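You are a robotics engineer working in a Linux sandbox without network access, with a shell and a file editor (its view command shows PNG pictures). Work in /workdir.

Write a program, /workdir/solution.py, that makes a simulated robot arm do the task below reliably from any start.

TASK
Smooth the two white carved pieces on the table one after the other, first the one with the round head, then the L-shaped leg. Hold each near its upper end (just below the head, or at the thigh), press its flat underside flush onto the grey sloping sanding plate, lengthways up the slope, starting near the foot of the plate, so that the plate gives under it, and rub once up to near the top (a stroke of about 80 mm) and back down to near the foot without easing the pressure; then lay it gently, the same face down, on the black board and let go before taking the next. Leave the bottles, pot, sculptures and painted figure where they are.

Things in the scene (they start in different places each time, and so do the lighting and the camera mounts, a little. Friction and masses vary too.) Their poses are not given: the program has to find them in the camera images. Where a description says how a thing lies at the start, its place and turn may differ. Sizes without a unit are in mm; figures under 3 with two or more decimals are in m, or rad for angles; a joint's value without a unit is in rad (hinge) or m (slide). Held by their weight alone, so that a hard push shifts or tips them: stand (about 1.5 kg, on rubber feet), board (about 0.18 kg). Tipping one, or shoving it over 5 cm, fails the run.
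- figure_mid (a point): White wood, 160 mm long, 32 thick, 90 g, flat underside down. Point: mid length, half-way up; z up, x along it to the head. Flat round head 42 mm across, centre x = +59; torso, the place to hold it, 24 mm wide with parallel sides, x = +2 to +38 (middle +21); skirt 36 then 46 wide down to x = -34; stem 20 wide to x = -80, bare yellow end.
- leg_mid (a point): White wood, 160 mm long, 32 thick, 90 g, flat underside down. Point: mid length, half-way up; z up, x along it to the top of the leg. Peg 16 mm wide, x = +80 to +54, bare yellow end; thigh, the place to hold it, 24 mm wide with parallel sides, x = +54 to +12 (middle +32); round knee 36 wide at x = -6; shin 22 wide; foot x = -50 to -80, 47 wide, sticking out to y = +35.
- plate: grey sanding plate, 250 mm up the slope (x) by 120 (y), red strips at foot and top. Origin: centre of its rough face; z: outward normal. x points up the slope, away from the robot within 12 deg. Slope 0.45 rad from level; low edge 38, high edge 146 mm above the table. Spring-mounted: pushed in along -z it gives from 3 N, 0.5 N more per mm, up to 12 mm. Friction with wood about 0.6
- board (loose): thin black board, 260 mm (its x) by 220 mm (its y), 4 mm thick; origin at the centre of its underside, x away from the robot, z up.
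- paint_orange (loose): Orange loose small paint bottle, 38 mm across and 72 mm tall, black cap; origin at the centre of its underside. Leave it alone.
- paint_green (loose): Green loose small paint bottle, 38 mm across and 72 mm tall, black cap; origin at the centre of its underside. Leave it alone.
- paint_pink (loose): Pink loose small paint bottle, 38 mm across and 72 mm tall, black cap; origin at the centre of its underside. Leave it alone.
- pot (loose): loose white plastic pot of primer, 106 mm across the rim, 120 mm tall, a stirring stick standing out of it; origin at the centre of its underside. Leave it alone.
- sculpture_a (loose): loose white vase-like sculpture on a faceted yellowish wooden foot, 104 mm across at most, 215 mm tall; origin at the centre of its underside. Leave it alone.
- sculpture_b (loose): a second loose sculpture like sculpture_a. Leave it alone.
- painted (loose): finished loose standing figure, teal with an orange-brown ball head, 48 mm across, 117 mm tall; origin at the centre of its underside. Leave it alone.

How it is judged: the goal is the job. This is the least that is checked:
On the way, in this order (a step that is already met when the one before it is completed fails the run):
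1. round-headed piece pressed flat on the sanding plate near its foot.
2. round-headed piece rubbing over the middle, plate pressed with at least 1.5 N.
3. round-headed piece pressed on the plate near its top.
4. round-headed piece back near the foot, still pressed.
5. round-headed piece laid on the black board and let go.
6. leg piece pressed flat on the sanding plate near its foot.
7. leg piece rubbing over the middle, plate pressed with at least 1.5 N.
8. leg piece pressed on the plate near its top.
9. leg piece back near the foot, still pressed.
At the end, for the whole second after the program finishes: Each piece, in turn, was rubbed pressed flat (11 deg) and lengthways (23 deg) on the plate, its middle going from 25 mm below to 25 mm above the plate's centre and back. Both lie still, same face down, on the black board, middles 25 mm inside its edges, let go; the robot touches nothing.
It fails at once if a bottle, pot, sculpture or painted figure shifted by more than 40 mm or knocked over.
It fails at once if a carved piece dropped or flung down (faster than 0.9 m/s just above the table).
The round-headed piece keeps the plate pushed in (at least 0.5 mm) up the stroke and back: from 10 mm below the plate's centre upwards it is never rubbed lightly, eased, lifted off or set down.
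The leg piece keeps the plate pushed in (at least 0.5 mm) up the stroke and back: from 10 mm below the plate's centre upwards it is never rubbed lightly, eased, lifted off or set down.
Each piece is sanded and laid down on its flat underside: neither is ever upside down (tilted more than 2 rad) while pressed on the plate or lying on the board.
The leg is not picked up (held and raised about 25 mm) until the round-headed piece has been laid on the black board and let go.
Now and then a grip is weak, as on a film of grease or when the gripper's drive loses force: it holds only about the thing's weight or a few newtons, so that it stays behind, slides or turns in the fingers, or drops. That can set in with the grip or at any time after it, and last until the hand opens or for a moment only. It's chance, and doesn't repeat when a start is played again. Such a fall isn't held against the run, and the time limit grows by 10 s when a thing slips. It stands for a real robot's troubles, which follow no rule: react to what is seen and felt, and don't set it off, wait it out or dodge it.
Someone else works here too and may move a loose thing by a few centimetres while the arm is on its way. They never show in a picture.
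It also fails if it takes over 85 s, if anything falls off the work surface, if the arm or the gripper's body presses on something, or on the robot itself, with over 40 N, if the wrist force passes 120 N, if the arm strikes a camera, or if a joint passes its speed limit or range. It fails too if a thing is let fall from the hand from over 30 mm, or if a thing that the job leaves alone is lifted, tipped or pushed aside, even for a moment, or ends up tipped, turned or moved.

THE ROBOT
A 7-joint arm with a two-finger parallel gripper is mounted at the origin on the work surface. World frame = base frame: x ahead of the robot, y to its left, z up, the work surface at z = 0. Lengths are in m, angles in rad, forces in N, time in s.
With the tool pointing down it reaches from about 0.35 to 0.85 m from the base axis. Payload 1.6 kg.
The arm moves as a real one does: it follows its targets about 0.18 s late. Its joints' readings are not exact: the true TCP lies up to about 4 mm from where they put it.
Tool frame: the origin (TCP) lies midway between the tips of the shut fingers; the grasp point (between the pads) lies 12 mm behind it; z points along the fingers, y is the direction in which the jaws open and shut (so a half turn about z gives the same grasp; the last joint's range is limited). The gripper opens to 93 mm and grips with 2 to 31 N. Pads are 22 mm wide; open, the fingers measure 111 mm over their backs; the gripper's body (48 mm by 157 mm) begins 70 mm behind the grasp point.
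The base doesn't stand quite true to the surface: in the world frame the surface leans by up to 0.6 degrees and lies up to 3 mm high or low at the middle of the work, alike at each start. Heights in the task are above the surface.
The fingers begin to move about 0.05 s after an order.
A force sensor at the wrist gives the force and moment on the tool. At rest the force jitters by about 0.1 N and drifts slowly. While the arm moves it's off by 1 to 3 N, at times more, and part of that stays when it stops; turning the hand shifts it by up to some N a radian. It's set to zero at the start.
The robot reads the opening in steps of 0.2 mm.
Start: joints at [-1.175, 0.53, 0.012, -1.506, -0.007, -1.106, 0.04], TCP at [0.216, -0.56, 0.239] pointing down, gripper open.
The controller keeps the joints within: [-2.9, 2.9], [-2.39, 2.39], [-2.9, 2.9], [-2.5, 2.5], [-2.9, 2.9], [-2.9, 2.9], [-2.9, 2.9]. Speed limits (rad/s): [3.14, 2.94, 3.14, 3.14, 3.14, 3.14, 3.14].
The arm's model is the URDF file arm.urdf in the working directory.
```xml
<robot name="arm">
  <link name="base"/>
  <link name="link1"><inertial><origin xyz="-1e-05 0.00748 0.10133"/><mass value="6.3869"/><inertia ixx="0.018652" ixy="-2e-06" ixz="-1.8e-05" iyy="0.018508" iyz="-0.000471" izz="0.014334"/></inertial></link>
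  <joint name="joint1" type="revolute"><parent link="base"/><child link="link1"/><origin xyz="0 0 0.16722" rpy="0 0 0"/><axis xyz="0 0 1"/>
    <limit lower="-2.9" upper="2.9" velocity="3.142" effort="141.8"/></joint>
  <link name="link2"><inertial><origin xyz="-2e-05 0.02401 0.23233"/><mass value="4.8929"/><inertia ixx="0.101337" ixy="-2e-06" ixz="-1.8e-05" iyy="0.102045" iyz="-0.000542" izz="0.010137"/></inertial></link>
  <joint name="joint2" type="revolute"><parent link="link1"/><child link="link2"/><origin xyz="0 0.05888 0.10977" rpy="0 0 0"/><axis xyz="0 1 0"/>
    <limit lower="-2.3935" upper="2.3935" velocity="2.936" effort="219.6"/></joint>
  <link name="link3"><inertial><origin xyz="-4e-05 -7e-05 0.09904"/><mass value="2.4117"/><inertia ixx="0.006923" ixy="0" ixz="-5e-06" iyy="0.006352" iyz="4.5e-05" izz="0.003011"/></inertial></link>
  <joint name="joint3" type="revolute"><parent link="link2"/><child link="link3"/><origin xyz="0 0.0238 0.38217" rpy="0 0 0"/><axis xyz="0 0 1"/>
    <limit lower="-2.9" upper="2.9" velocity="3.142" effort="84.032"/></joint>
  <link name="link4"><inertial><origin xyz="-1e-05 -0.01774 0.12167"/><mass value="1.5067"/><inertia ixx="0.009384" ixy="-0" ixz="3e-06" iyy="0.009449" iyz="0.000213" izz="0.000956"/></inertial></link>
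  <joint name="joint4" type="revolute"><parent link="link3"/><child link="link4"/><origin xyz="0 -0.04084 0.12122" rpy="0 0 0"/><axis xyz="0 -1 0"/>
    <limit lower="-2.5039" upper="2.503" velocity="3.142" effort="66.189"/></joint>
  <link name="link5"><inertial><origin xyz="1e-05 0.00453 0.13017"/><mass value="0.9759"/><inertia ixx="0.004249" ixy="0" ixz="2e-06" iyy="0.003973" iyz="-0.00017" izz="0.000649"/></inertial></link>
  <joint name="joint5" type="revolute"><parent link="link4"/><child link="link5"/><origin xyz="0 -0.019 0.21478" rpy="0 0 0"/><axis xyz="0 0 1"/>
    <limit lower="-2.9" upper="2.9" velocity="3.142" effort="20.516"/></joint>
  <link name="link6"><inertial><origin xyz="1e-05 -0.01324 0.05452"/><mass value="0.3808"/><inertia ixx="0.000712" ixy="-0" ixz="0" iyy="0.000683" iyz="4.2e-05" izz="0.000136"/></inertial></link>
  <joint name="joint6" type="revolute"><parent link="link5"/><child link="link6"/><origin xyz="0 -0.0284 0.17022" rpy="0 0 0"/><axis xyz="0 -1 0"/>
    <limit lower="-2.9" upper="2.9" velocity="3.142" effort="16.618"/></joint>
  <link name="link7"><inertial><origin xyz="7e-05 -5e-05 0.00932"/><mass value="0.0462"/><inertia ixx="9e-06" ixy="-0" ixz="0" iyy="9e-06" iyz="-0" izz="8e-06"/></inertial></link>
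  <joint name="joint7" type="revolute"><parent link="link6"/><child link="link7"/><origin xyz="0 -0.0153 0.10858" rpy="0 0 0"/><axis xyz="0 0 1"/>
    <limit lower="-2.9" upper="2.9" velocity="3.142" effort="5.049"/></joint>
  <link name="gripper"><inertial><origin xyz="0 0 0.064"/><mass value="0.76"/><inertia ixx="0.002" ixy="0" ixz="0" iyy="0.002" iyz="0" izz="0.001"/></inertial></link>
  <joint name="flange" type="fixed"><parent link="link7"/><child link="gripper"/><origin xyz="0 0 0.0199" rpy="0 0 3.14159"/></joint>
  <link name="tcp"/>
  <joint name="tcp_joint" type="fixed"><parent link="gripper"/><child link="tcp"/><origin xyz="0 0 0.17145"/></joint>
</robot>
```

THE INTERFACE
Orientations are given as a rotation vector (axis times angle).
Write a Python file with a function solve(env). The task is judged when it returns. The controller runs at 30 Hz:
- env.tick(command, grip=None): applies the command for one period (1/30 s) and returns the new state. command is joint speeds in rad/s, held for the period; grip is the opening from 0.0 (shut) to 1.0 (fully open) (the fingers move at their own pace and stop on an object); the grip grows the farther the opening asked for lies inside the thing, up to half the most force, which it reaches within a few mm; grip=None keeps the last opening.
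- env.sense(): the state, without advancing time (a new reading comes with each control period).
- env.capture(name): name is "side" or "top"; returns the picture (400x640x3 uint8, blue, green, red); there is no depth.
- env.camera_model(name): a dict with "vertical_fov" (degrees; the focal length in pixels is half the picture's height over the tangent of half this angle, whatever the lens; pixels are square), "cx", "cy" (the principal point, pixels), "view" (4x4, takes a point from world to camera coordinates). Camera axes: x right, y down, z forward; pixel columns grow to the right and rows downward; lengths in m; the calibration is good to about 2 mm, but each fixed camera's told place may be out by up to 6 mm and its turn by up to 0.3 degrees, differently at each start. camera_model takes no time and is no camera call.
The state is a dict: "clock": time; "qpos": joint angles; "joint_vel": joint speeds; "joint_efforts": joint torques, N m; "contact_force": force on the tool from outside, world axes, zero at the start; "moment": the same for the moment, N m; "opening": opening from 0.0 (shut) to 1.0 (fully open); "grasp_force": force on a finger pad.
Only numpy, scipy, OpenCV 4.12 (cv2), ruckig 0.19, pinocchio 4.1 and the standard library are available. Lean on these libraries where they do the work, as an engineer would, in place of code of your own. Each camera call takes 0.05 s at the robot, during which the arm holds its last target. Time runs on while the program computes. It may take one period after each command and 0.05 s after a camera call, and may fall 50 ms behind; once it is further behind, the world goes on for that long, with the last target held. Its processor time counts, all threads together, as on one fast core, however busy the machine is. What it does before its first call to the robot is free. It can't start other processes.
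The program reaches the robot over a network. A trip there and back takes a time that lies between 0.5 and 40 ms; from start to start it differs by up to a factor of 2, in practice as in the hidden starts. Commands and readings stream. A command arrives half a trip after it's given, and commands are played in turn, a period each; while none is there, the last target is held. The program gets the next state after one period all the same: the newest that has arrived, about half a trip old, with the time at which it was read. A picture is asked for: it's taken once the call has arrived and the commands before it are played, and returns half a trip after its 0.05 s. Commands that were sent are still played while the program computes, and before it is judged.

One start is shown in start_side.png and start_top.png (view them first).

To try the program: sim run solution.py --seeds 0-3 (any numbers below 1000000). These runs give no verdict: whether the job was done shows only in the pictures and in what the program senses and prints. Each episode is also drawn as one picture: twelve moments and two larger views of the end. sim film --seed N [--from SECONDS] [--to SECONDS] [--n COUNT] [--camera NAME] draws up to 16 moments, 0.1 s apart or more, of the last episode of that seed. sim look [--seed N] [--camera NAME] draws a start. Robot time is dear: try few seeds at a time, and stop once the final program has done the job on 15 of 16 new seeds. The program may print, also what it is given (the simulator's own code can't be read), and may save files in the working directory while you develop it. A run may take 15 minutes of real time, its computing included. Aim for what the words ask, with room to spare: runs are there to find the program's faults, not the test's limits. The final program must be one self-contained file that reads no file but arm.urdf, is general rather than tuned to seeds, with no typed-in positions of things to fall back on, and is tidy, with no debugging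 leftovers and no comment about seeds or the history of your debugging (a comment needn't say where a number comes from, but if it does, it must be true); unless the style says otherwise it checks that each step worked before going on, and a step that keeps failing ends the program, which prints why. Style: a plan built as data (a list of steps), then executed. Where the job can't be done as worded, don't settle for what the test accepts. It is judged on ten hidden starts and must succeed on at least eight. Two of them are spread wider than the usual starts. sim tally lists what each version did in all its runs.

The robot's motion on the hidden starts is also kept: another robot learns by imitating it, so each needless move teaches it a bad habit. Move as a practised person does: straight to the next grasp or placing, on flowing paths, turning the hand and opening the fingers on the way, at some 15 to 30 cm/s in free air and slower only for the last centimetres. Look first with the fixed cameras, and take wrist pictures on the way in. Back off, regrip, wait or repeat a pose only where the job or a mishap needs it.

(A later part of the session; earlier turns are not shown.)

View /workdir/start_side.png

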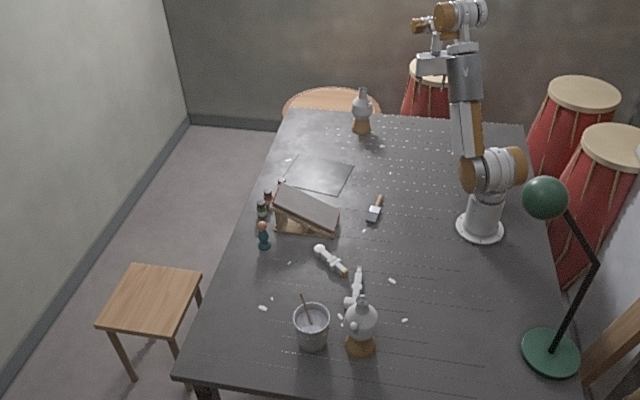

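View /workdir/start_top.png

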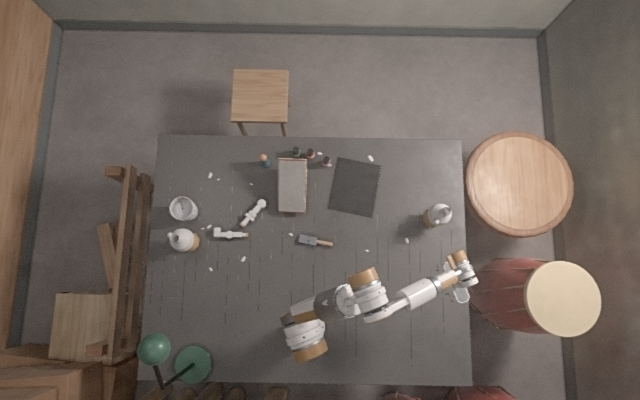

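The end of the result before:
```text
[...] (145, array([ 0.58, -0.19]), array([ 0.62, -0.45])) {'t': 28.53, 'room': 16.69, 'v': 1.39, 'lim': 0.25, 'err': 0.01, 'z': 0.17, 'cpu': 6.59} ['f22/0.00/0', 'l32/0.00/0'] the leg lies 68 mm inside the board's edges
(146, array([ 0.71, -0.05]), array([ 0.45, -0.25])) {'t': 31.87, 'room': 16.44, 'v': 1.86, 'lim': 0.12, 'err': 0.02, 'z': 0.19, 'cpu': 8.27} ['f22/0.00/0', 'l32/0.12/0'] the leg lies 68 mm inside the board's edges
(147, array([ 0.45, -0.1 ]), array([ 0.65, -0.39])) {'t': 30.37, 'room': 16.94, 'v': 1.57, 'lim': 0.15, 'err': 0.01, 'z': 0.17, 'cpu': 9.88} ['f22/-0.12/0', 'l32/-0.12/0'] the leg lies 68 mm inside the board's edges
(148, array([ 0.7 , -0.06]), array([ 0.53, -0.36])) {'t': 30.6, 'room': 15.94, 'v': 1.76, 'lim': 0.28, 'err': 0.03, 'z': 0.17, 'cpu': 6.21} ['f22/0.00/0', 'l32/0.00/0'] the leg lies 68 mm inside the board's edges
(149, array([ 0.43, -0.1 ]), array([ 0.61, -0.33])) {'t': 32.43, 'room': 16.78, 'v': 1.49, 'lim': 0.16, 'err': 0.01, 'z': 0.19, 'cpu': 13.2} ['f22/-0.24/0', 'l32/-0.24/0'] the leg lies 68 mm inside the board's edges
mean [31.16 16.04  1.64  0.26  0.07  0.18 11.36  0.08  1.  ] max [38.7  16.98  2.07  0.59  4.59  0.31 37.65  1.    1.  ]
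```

```bash
cd /workdir && sed -i "s/out.getvalue().strip().split('\\\\n')\[-1\]/' '.join(l for l in out.getvalue().split('\\\\n') if l and not l.startswith('the '))/" dev/mock.py && export OMP_NUM_THREADS=1; (python3 dev/mock.py real | cut -c1-220 | tail -12) ; (python3 dev/mock.py wide 0 150 | grep -E "ABORT|mean|s, " | cut -c1-330)
```

```bash
cd /workdir && sim run solution.py --seeds 100-103
```

```text
13 {'t': 33.13, 'room': 9.52, 'v': 1.78, 'lim': 0.14, 'err': 0.04, 'z': 0.17, 'cpu': 25.97} ['f22/0.24/0', 'l-35/0.24/0', 'l32/0.00/0'] 
54 {'t': 39.33, 'room': 5.2, 'v': 1.93, 'lim': 0.12, 'err': 0.06, 'z': 0.28, 'cpu': 63.0} ['f59/-0.12/0', 'f22/0.00/0', 'l32/0.00/0'] 
61 {'t': 35.57, 'room': 15.49, 'v': 1.67, 'lim': 0.48, 'err': 0.01, 'z': 0.17, 'cpu': 14.43} ['f22/0.00/0', 'l-35/0.00/0', 'l32/0.00/0'] 
70 {'t': 35.23, 'room': 15.04, 'v': 1.79, 'lim': 0.12, 'err': 0.01, 'z': 0.22, 'cpu': 34.08} ['f22/-0.12/0', 'l-6/0.12/-12', 'l32/-0.12/0'] 
74 {'t': 35.83, 'room': 15.78, 'v': 1.57, 'lim': 0.13, 'err': 0.02, 'z': 0.19, 'cpu': 19.55} ['f22/-0.12/12', 'l-35/0.00/0', 'l32/0.00/0'] 
81 {'t': 38.6, 'room': 15.9, 'v': 1.88, 'lim': 0.17, 'err': 0.01, 'z': 0.17, 'cpu': 38.57} ['f22/0.00/0', 'l-35/-0.12/24', 'l32/0.00/0'] 
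mean [30.83 15.87  1.68  0.26  0.01  0.18 13.62  0.07  0.  ] max [39.33 16.99  1.98  0.53  0.06  0.28 63.    1.    0.  ]
mean [31.16 16.04  1.64  0.26  0.07  0.18 10.71  0.08  0.  ] max [38.7  16.98  2.07  0.59  4.59  0.31 34.42  1.    0.  ]
```

```text
seed 100: ran (32.68 s, 0.51 s of it while the program computed)
  peaks (forces smoothed over 0.04 s; joint_speed as a share of its limit): {'wrist_N': 9.92, 'joint_speed': 0.5}
  printed:
    the figure was rubbed with 5.4 to 6.7 N
    the leg was rubbed with 5.2 to 6.8 N
    the figure lies 66 mm inside the board's edges
    the leg lies 71 mm inside the board's edges
    both pieces are sanded and lie on the board
seed 101: ran (33.93 s, 0.51 s of it while the program computed)
  peaks (forces smoothed over 0.04 s; joint_speed as a share of its limit): {'wrist_N': 7.72, 'joint_speed': 0.58}
  printed:
    the figure was rubbed with 5.3 to 7.1 N
    the leg was rubbed with 5.3 to 6.7 N
    the figure lies 65 mm inside the board's edges
    the leg lies 71 mm inside the board's edges
    both pieces are sanded and lie on the board
seed 102: ran (33.41 s, 0.51 s of it while the program computed)
  peaks (forces smoothed over 0.04 s; joint_speed as a share of its limit): {'wrist_N': 9.63, 'joint_speed': 0.57}; upsets: ['figure was moved 26 mm at 3.7 s']
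  printed:
    the figure was rubbed with 5.4 to 6.6 N
    the leg was rubbed with 5.3 to 6.3 N
    the figure lies 65 mm inside the board's edges
    the leg lies 71 mm inside the board's edges
    both pieces are sanded and lie on the board
seed 103: ran (34.78 s, 0.49 s of it while the program computed)
  peaks (forces smoothed over 0.04 s; joint_speed as a share of its limit): {'wrist_N': 6.74, 'joint_speed': 0.51}; upsets: ['figure was moved 18 mm at 3.9 s']
  printed:
    the figure was rubbed with 5.3 to 6.3 N
    the leg was rubbed with 5.0 to 6.4 N
    the figure lies 69 mm inside the board's edges
    the leg lies 69 mm inside the board's edges
    both pieces are sanded and lie on the board
seed 100 drawn, picture: /workdir/pics/film_125_100.png
seed 101 drawn, picture: /workdir/pics/film_125_101.png
seed 102 drawn, picture: /workdir/pics/film_125_102.png
seed 103 drawn, picture: /workdir/pics/film_125_103.png
4 run
```

View /workdir/pics/film_125_102.png

```bash
cd /workdir && sim run solution.py --seeds 104-109
```

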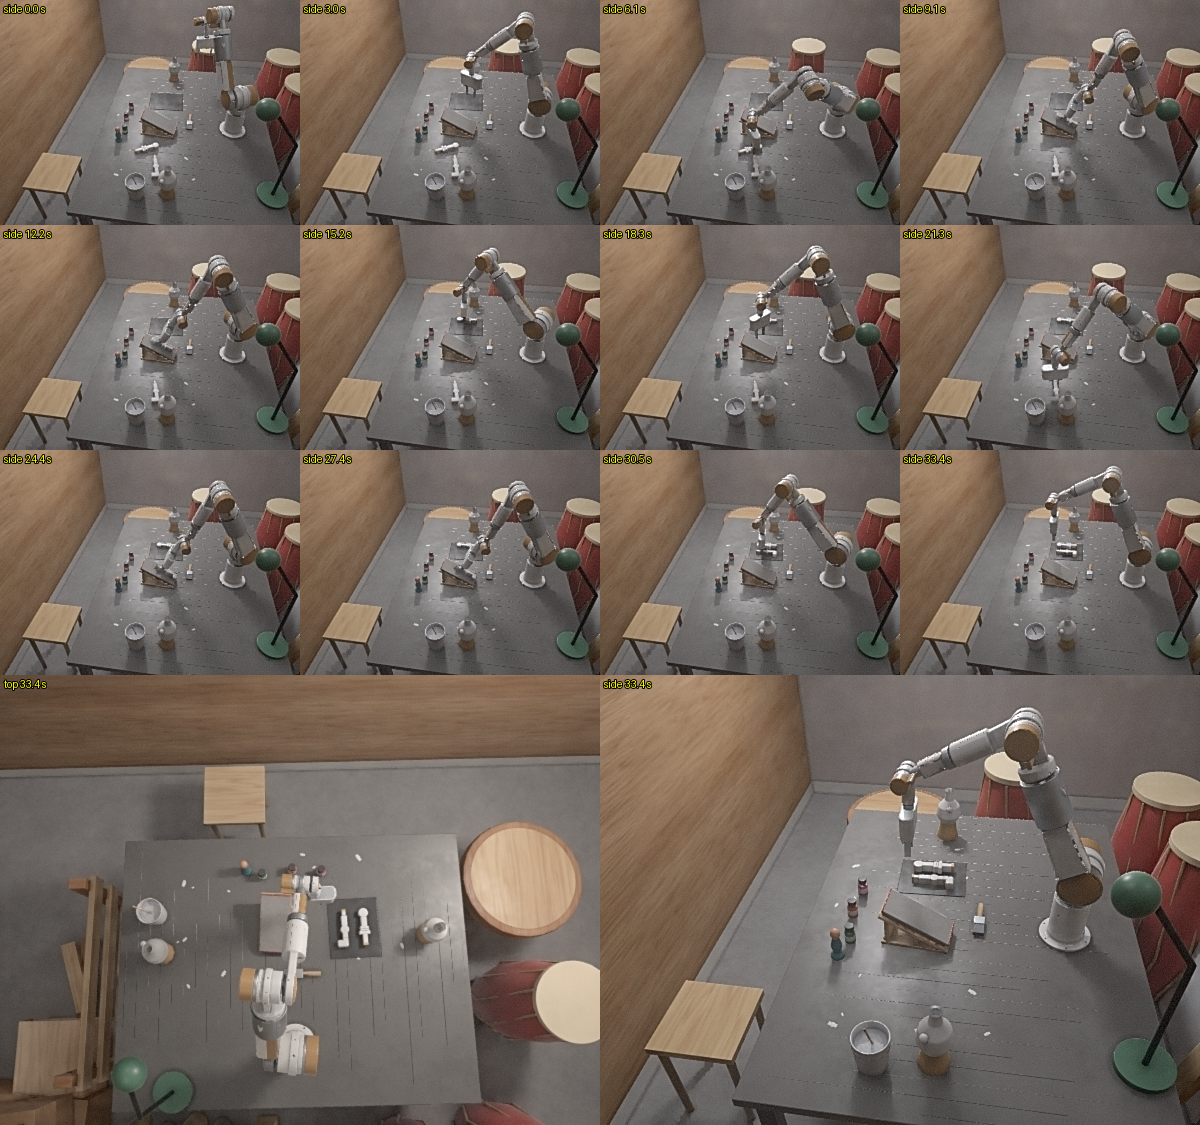

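```text
seed 104: ran (35.28 s, 0.5 s of it while the program computed)
  peaks (forces smoothed over 0.04 s; joint_speed as a share of its limit): {'wrist_N': 8.04, 'joint_speed': 0.52}
  printed:
    the figure was rubbed with 5.5 to 6.7 N
    the leg was rubbed with 5.4 to 6.6 N
    the figure lies 66 mm inside the board's edges
    the leg lies 70 mm inside the board's edges
    both pieces are sanded and lie on the board
seed 105: ran (35.78 s, 0.48 s of it while the program computed)
  peaks (forces smoothed over 0.04 s; joint_speed as a share of its limit): {'wrist_N': 7.39, 'joint_speed': 0.45}; upsets: ['figure was moved 29 mm at 3.6 s']
  printed:
    the figure was rubbed with 5.3 to 6.7 N
    the leg was rubbed with 5.4 to 6.7 N
    the figure lies 66 mm inside the board's edges
    the leg lies 71 mm inside the board's edges
    both pieces are sanded and lie on the board
seed 106: ran (33.25 s, 0.48 s of it while the program computed)
  peaks (forces smoothed over 0.04 s; joint_speed as a share of its limit): {'wrist_N': 7.74, 'joint_speed': 0.46}
  printed:
    the figure was rubbed with 5.2 to 6.7 N
    the leg was rubbed with 5.1 to 6.4 N
    the figure lies 65 mm inside the board's edges
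    the leg lies 71 mm inside the board's edges
    both pieces are sanded and lie on the board
seed 107: ran (32.78 s, 0.48 s of it while the program computed)
  peaks (forces smoothed over 0.04 s; joint_speed as a share of its limit): {'wrist_N': 5.85, 'joint_speed': 0.42}
  printed:
    the figure was rubbed with 5.3 to 6.5 N
    the leg was rubbed with 5.3 to 6.5 N
    the figure lies 66 mm inside the board's edges
    the leg lies 70 mm inside the board's edges
    both pieces are sanded and lie on the board
seed 108: ran (33.29 s, 0.49 s of it while the program computed)
  peaks (forces smoothed over 0.04 s; joint_speed as a share of its limit): {'wrist_N': 8.62, 'joint_speed': 0.59}; upsets: ['figure was moved 27 mm at 3.2 s']
  printed:
    the figure was rubbed with 5.5 to 6.5 N
    the leg was rubbed with 5.4 to 6.5 N
    the figure lies 62 mm inside the board's edges
    the leg lies 73 mm inside the board's edges
    both pieces are sanded and lie on the board
seed 109: ran (34.37 s, 0.49 s of it while the program computed)
  peaks (forces smoothed over 0.04 s; joint_speed as a share of its limit): {'wrist_N': 6.12, 'joint_speed': 0.58}
  printed:
    the figure was rubbed with 5.2 to 6.3 N
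    the leg was rubbed with 5.1 to 6.6 N
    the figure lies 66 mm inside the board's edges
    the leg lies 70 mm inside the board's edges
    both pieces are sanded and lie on the board
seed 104 drawn, picture: /workdir/pics/film_131_104.png
seed 105 drawn, picture: /workdir/pics/film_131_105.png
seed 106 drawn, picture: /workdir/pics/film_131_106.png
seed 107 drawn, picture: /workdir/pics/film_131_107.png
seed 108 drawn, picture: /workdir/pics/film_131_108.png
seed 109 drawn, picture: /workdir/pics/film_131_109.png
6 run
```

```bash
cd /workdir && sim run solution.py --seeds 110-115; sim tally | tail -8
```

```text
seed 110: ran (32.67 s, 0.5 s of it while the program computed)
  peaks (forces smoothed over 0.04 s; joint_speed as a share of its limit): {'wrist_N': 5.88, 'joint_speed': 0.56}
  printed:
    the figure was rubbed with 5.4 to 6.8 N
    the leg was rubbed with 5.1 to 6.5 N
    the figure lies 63 mm inside the board's edges
    the leg lies 71 mm inside the board's edges
    both pieces are sanded and lie on the board
seed 111: ran (45.24 s, 0.68 s of it while the program computed)
  peaks (forces smoothed over 0.04 s; joint_speed as a share of its limit): {'wrist_N': 8.12, 'joint_speed': 0.59}
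  printed:
    7.2 s, bring_to_plate figure: the piece has turned or slid in the fingers
    19.7 s, press figure: the plate does not push back
    the figure was rubbed with 5.3 to 6.6 N
    the leg was rubbed with 5.4 to 6.3 N
    the figure lies 62 mm inside the board's edges
    the leg lies 74 mm inside the board's edges
    both pieces are sanded and lie on the board
seed 112: ran (31.52 s, 0.51 s of it while the program computed)
  peaks (forces smoothed over 0.04 s; joint_speed as a share of its limit): {'wrist_N': 6.86, 'joint_speed': 0.45}
  printed:
    the figure was rubbed with 5.2 to 6.6 N
    the leg was rubbed with 5.4 to 6.7 N
    the figure lies 65 mm inside the board's edges
    the leg lies 71 mm inside the board's edges
    both pieces are sanded and lie on the board
seed 113: ran (33.82 s, 0.49 s of it while the program computed)
  peaks (forces smoothed over 0.04 s; joint_speed as a share of its limit): {'wrist_N': 8.68, 'joint_speed': 0.42}
  printed:
    the figure was rubbed with 5.3 to 6.6 N
    19.9 s, bring_to_plate leg: the grip went weak
    the leg was rubbed with 5.5 to 6.8 N
    the figure lies 65 mm inside the board's edges
    the leg lies 71 mm inside the board's edges
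    both pieces are sanded and lie on the board
seed 114: ran (35.72 s, 0.49 s of it while the program computed)
  peaks (forces smoothed over 0.04 s; joint_speed as a share of its limit): {'wrist_N': 5.71, 'joint_speed': 0.47}
  printed:
    6.2 s, bring_to_plate figure: the grip went weak
    the figure was rubbed with 5.4 to 6.5 N
    the leg was rubbed with 5.2 to 6.6 N
    the figure lies 67 mm inside the board's edges
    the leg lies 69 mm inside the board's edges
    both pieces are sanded and lie on the board
seed 115: ran (31.55 s, 0.48 s of it while the program computed)
  peaks (forces smoothed over 0.04 s; joint_speed as a share of its limit): {'wrist_N': 7.16, 'joint_speed': 0.59}
  printed:
    the figure was rubbed with 5.4 to 6.6 N
    the leg was rubbed with 5.3 to 6.7 N
    the figure lies 65 mm inside the board's edges
    the leg lies 71 mm inside the board's edges
    both pieces are sanded and lie on the board
seed 110 drawn, picture: /workdir/pics/film_137_110.png
seed 111 drawn, picture: /workdir/pics/film_137_111.png
seed 112 drawn, picture: /workdir/pics/film_137_112.png
seed 113 drawn, picture: /workdir/pics/film_137_113.png
seed 114 drawn, picture: /workdir/pics/film_137_114.png
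seed 115 drawn, picture: /workdir/pics/film_137_115.png
6 run
version 13, inj.py: 1 runs, on seeds 3; peak wrist force 51 N, highest fall 34 mm, largest shift of a thing to be left alone 0 mm
version 14, inj.py: 1 runs, on seeds 7; peak wrist force 6 N, highest fall 8 mm, largest shift of a thing to be left alone 0 mm
version 15, logged.py: 1 runs, on seeds 65; peak wrist force 15 N, highest fall 0 mm, largest shift of a thing to be left alone 0 mm
version 16, logged.py: 1 runs, on seeds 65; peak wrist force 6 N, highest fall 0 mm, largest shift of a thing to be left alone 0 mm
version 17, inj.py: 1 runs, on seeds 7; peak wrist force 7 N, highest fall 0 mm, largest shift of a thing to be left alone 0 mm
version 18, inj.py: 1 runs, on seeds 3; peak wrist force 6 N, highest fall 30 mm, largest shift of a thing to be left alone 0 mm
version 19, inj.py: 1 runs, on seeds 3; peak wrist force 10 N, highest fall 0 mm, largest shift of a thing to be left alone 0 mm
version 20, solution.py as it stands: 16 runs, on seeds 100-115; peak wrist force 10 N, highest fall 3 mm, largest shift of a thing to be left alone 0 mm
```

```bash
cd /workdir && sim film --seed 111 --from 6 --to 18 --n 16 --camera side; sim film --seed 111 --from 18.4 --to 25 --n 16 --camera side
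```

```text
picture: /workdir/pics/part_6_111.png
picture: /workdir/pics/part_7_111.png
```

View /workdir/pics/part_6_111.png

View /workdir/pics/part_7_111.png

```bash
cd /workdir && python3 - <<'E'
import cv2,glob,numpy as np
ims=[]
for s in range(100,116):
    im=cv2.imread(sorted(glob.glob(f'pics/film_1[23]*_{s}.png'))[-1]); c=im[815:1050,110:490].copy(); c=cv2.resize(c,None,fx=1.25,fy=1.25,interpolation=cv2.INTER_CUBIC); cv2.putText(c,str(s),(5,20),0,.6,(0,255,255),2); ims.append(c)
cv2.imwrite('/tmp/ends.png',np.vstack([np.hstack(ims[i:i+4]) for i in range(0,16,4)]))
im=cv2.imread('pics/part_7_111.png'); H,W=im.shape[0]//4,im.shape[1]//4
t=[cv2.resize(im[r*H+75:r*H+165,c*W+115:c*W+225],None,fx=4,fy=4,interpolation=cv2.INTER_CUBIC) for r in range(4) for c in range(4)]
cv2.imwrite('/tmp/z.png',np.vstack([np.hstack(t[i:i+4]) for i in range(0,16,4)]))
E
```

View /tmp/z.png

View /tmp/ends.png

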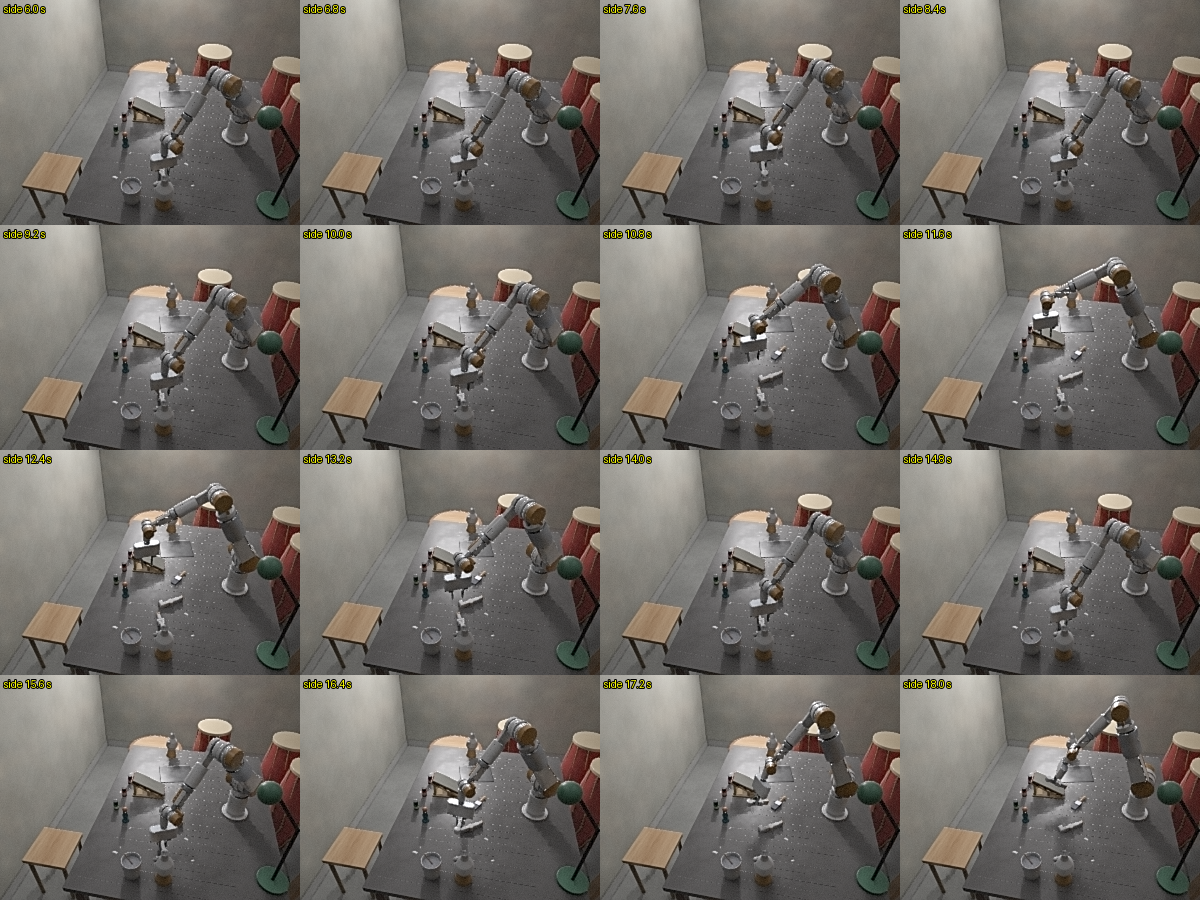

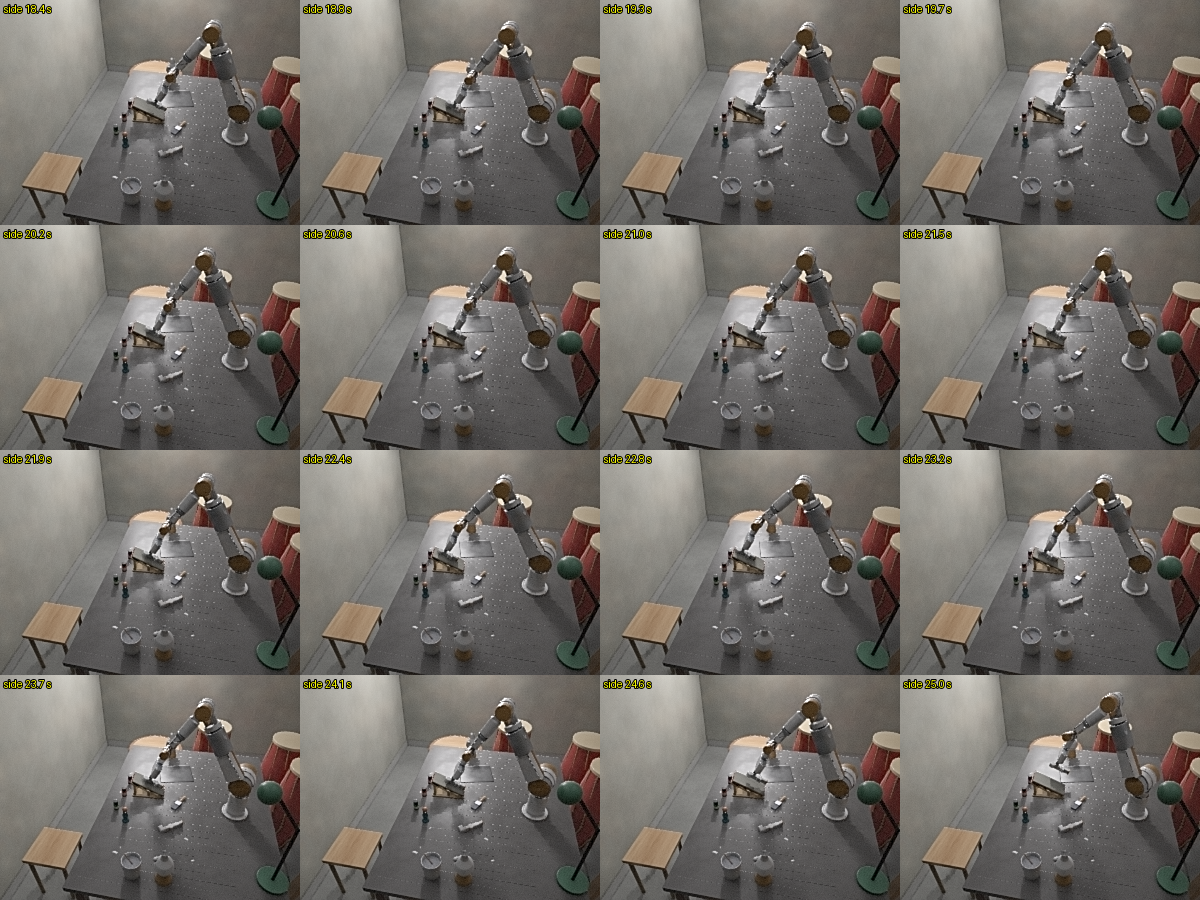

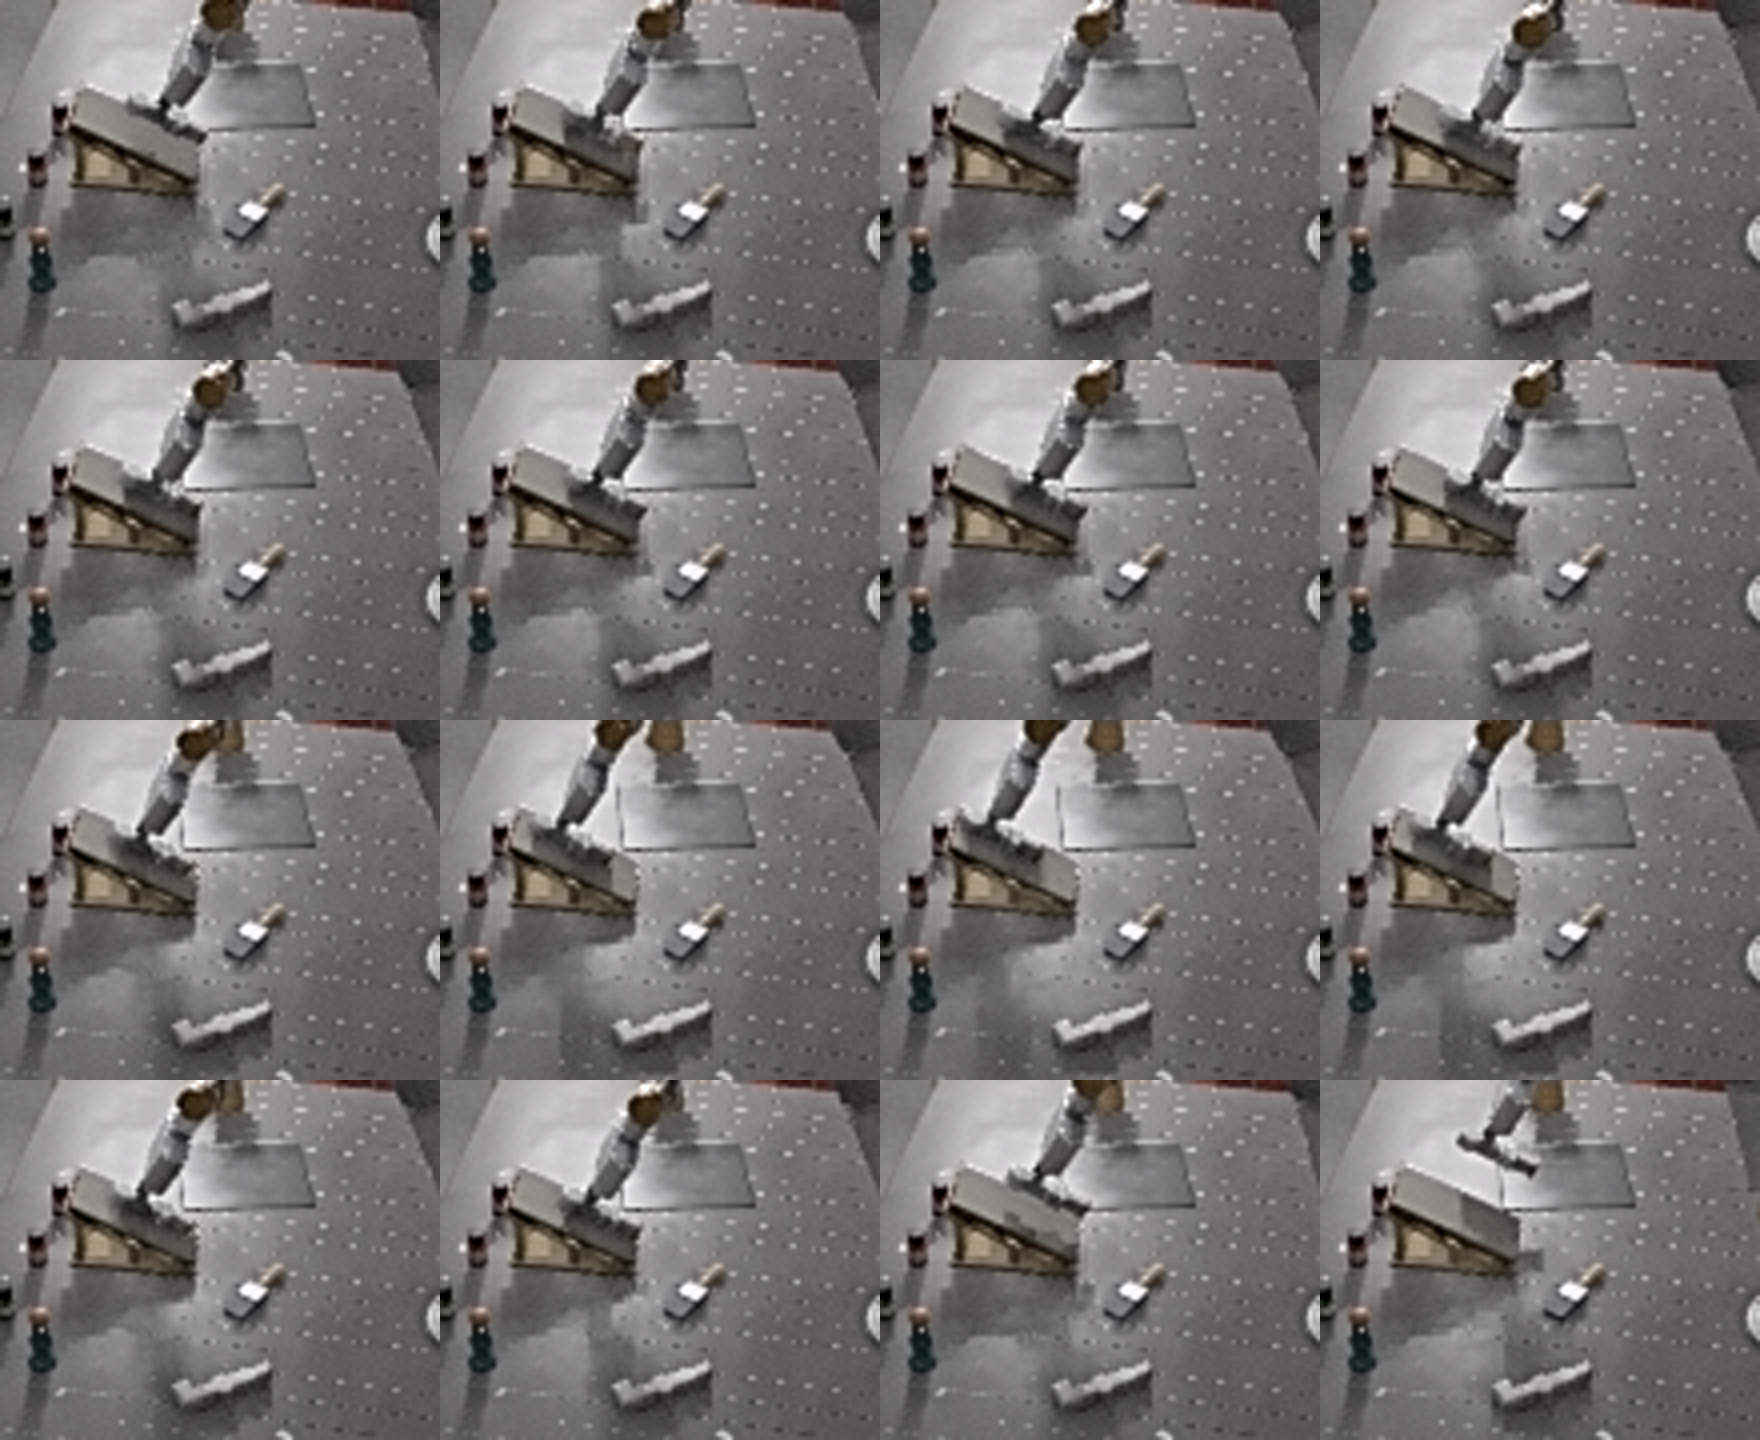

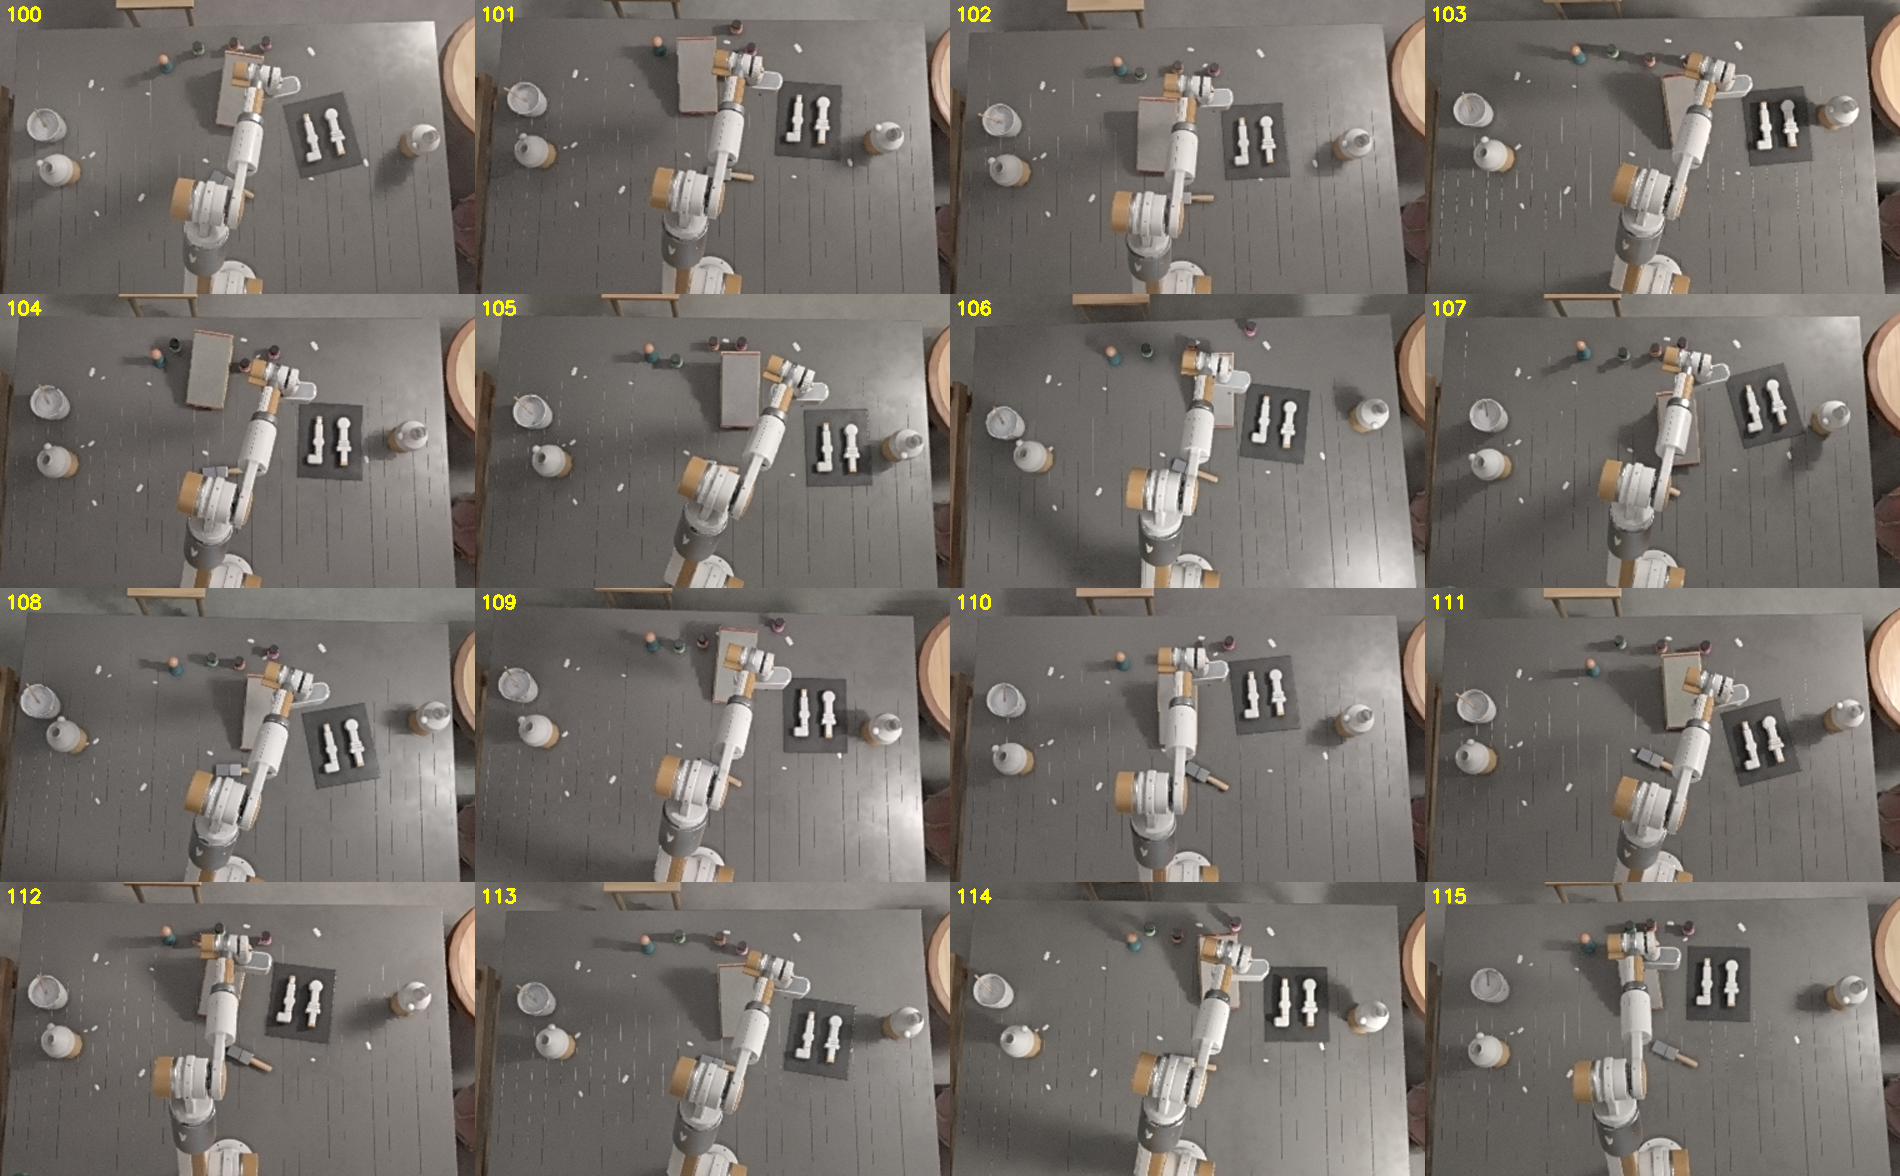

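```bash
cd /workdir && tail -45 probe2.py; grep -n "open(\|urdf\|imread\|imwrite\|pickle" solution.py; wc -l solution.py; ls pics | grep "_5.png"; sim tally | tail -2
```

```text
        if pose is not None: self.pose=pose
        dq=solve_joints(self.pose,self.q,2)-self.q; dq*=min(1,JOINT_SPEED*DT/(abs(dq).max()+1e-12)); self.q=self.q+dq
        self.state=self.env.tick(dq/DT,self.open/FULL_OPENING); self.log.append((self.tag,self.pose.copy(),self.q.copy(),self.state))
    def follow(self,path,speed=.28,v0=0,v1=0,acc=.7):
        inp=ruckig.InputParameter(1); inp.current_velocity=[v0]; inp.current_position=[0]; inp.target_position=[path.length]; inp.target_velocity=[v1]
        inp.max_velocity=[speed]; inp.max_acceleration=[acc]; inp.min_acceleration=[-.5*acc]; inp.max_jerk=[4]
        tr=ruckig.Trajectory(1); ruckig.Ruckig(1).calculate(inp,tr)
        for t in np.arange(DT,tr.duration+DT,DT):
            s=tr.at_time(min(t,tr.duration))[0][0]; self.tick(path.at(s)); yield path.length-s
    def wait(self,t):
        for _ in range(round(t/DT)): self.tick()
    def snap(self,n):
        im=self.env.capture(n); self.pics.append((self.tag,n,im,self.env.sense())); return im
def solve(env):
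    arm=Arm(env); top,side=Camera(env.camera_model('top')),Camera(env.camera_model('side'))
    pic=arm.snap('top'); calibrate(top,side,pic,arm.snap('side')); clear=unhidden(top,arm.q)
    pl=find_plate(top,pic,clear)[0]
    sc=Scene(pl,find_board(top,pic,clear)[0],find_bystanders(top,pic,clear,pl),{k:f.search(top,pic,clear,work_area(.024,.005))[0] for k,f in FINDERS.items()})
    sc0=pickle.loads(pickle.dumps((sc.plate,sc.board,sc.bystanders,sc.pieces)))
    N=rotation(*pl[3:])[:,2]
    try:
      for name,sd in (('figure',-1),('leg',1)):
        g,h=choose_grip(sc,name); arm.tag='reach'; arm.open=READY_OPENING; pass
        marks=[.5,.3,.15,.07]
        for left in arm.follow(plan_path(sc,arm.pose,UP,h,UP,HAND_POINTS,name)):
            if marks and left<marks[0]: marks.pop(0); arm.snap('top'); arm.snap('side')
        arm.tag='close'; arm.wait(.15)
        for o in np.linspace(READY_OPENING,10*MM,12): arm.open=o; arm.tick()
        arm.wait(.25); arm.open=0; arm.wait(.2); arm.snap('top'); arm.snap('side'); arm.tag='carry'
        arm.grips.append(g); p=plan_path(sc,h,UP,g.hand(sc.on_plate(-.04,-.012)),N,g.points(),name); marks=[p.length-.11,.04]
        for left in arm.follow(p,v1=.02):
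            if marks and left<marks[0]: marks.pop(0); arm.snap('top'); arm.snap('side')
        arm.tag='press'
        list(arm.follow(Path([arm.pose,g.hand(sc.on_plate(-.04,.006))]),.02,v0=.02)); arm.wait(.5); arm.tag='up'
        list(arm.follow(Path([arm.pose,g.hand(sc.on_plate(.06,.006))]),.05,acc=.4)); arm.tag='down'
        list(arm.follow(Path([arm.pose,g.hand(sc.on_plate(-.06,.006))]),.05,acc=.4))
        list(arm.follow(Path([arm.pose,g.hand(sc.on_plate(0,.006))]),.05,acc=.4)); arm.tag='carry2'
        list(arm.follow(Path([arm.pose,g.hand(sc.on_plate(0,0))]),.05,acc=.4)); arm.wait(.3); arm.open=READY_OPENING
        for i in range(6): arm.snap('side'); arm.snap('top'); arm.wait(.2)
        break
    finally:
      for tag in ('carry','press','up','down','carry2'):
        a=np.array([[l[3]['grasp_force'],l[3]['opening']*93] for l in arm.log if l[0]==tag]); print(tag,a.min(0).round(1),a.max(0).round(1),end='; ')
      h=hashlib.md5(str(env.camera_model('top')['view'].round(4)).encode()).hexdigest()[:6]; print('LOG',h)
      pickle.dump(dict(log=arm.log,pics=arm.pics,top=top.matrix,side=side.matrix,top_m=env.camera_model('top'),side_m=env.camera_model('side'),plate=pl,scene=sc0,grips=[(g.name,g.along,g.height,g.tilt) for g in arm.grips]),open(f'data/run_{h}.pkl','wb'))
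496:MODEL = pin.buildModelFromUrdf("arm.urdf")
917:    def open(self, opening):
1060:            robot.open(grip.opening)
1169:        robot.open(self.grip.opening)
1221:            robot.open(self.grip.opening)
1279:        robot.open(self.grip.opening)
1358 solution.py
film_33_5.png
film_34_5.png
film_47_5.png
version 19, inj.py: 1 runs, on seeds 3; peak wrist force 10 N, highest fall 0 mm, largest shift of a thing to be left alone 0 mm
version 20, solution.py as it stands: 16 runs, on seeds 100-115; peak wrist force 10 N, highest fall 3 mm, largest shift of a thing to be left alone 0 mm
```

View /workdir/pics/film_34_5.png

```bash
cd /workdir && mv grab.py probe1.py probe2.py first.py inj.py logged.py dev/ && ls
```

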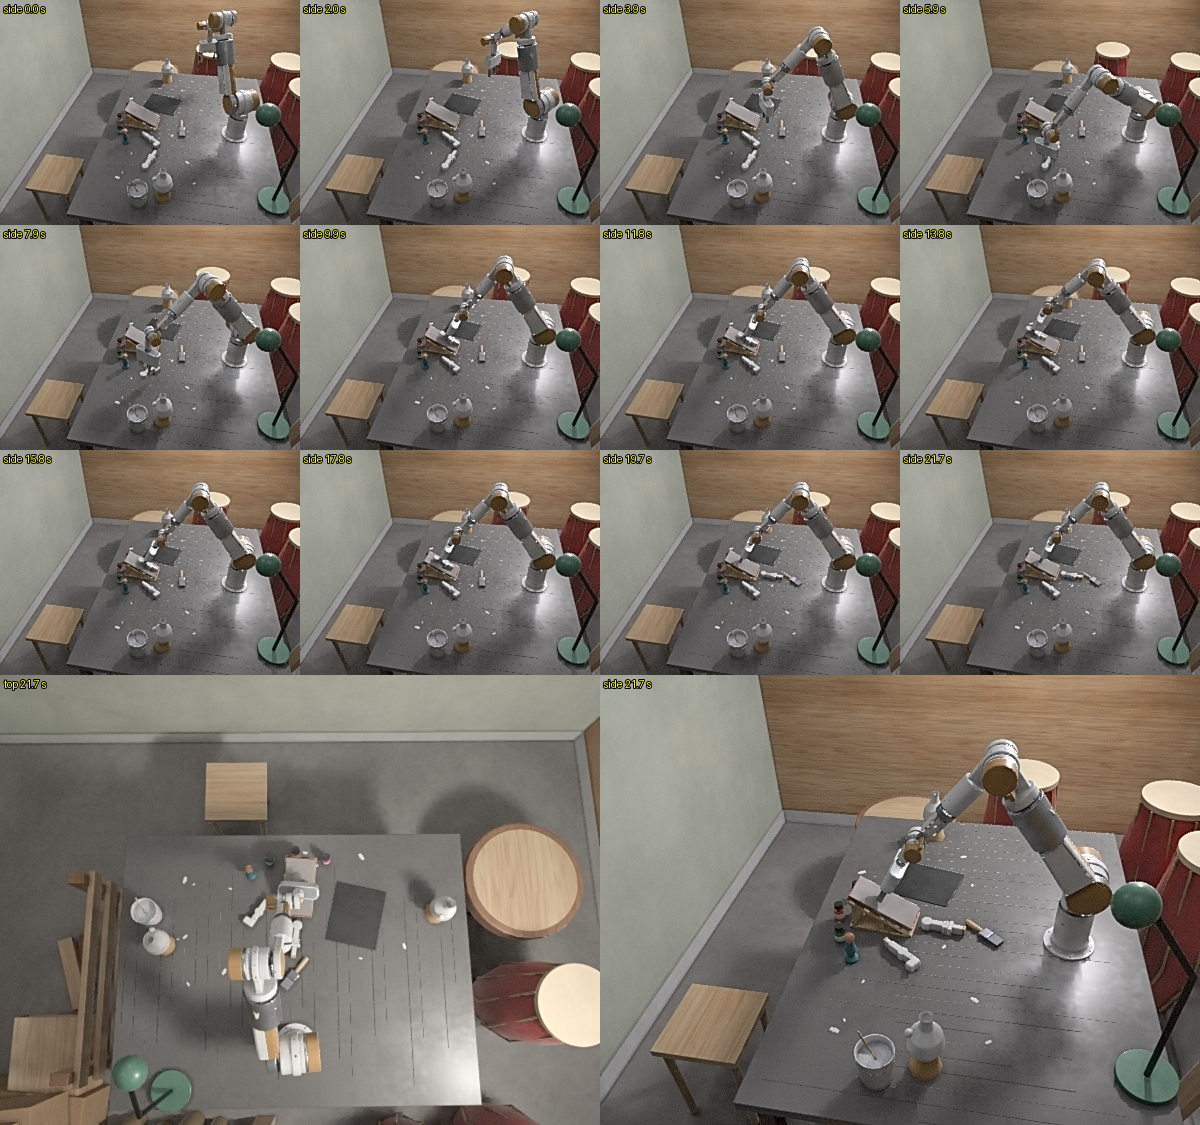

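```text
arm.urdf
data
dev
pics
solution.py
start_side.png
start_top.png
```

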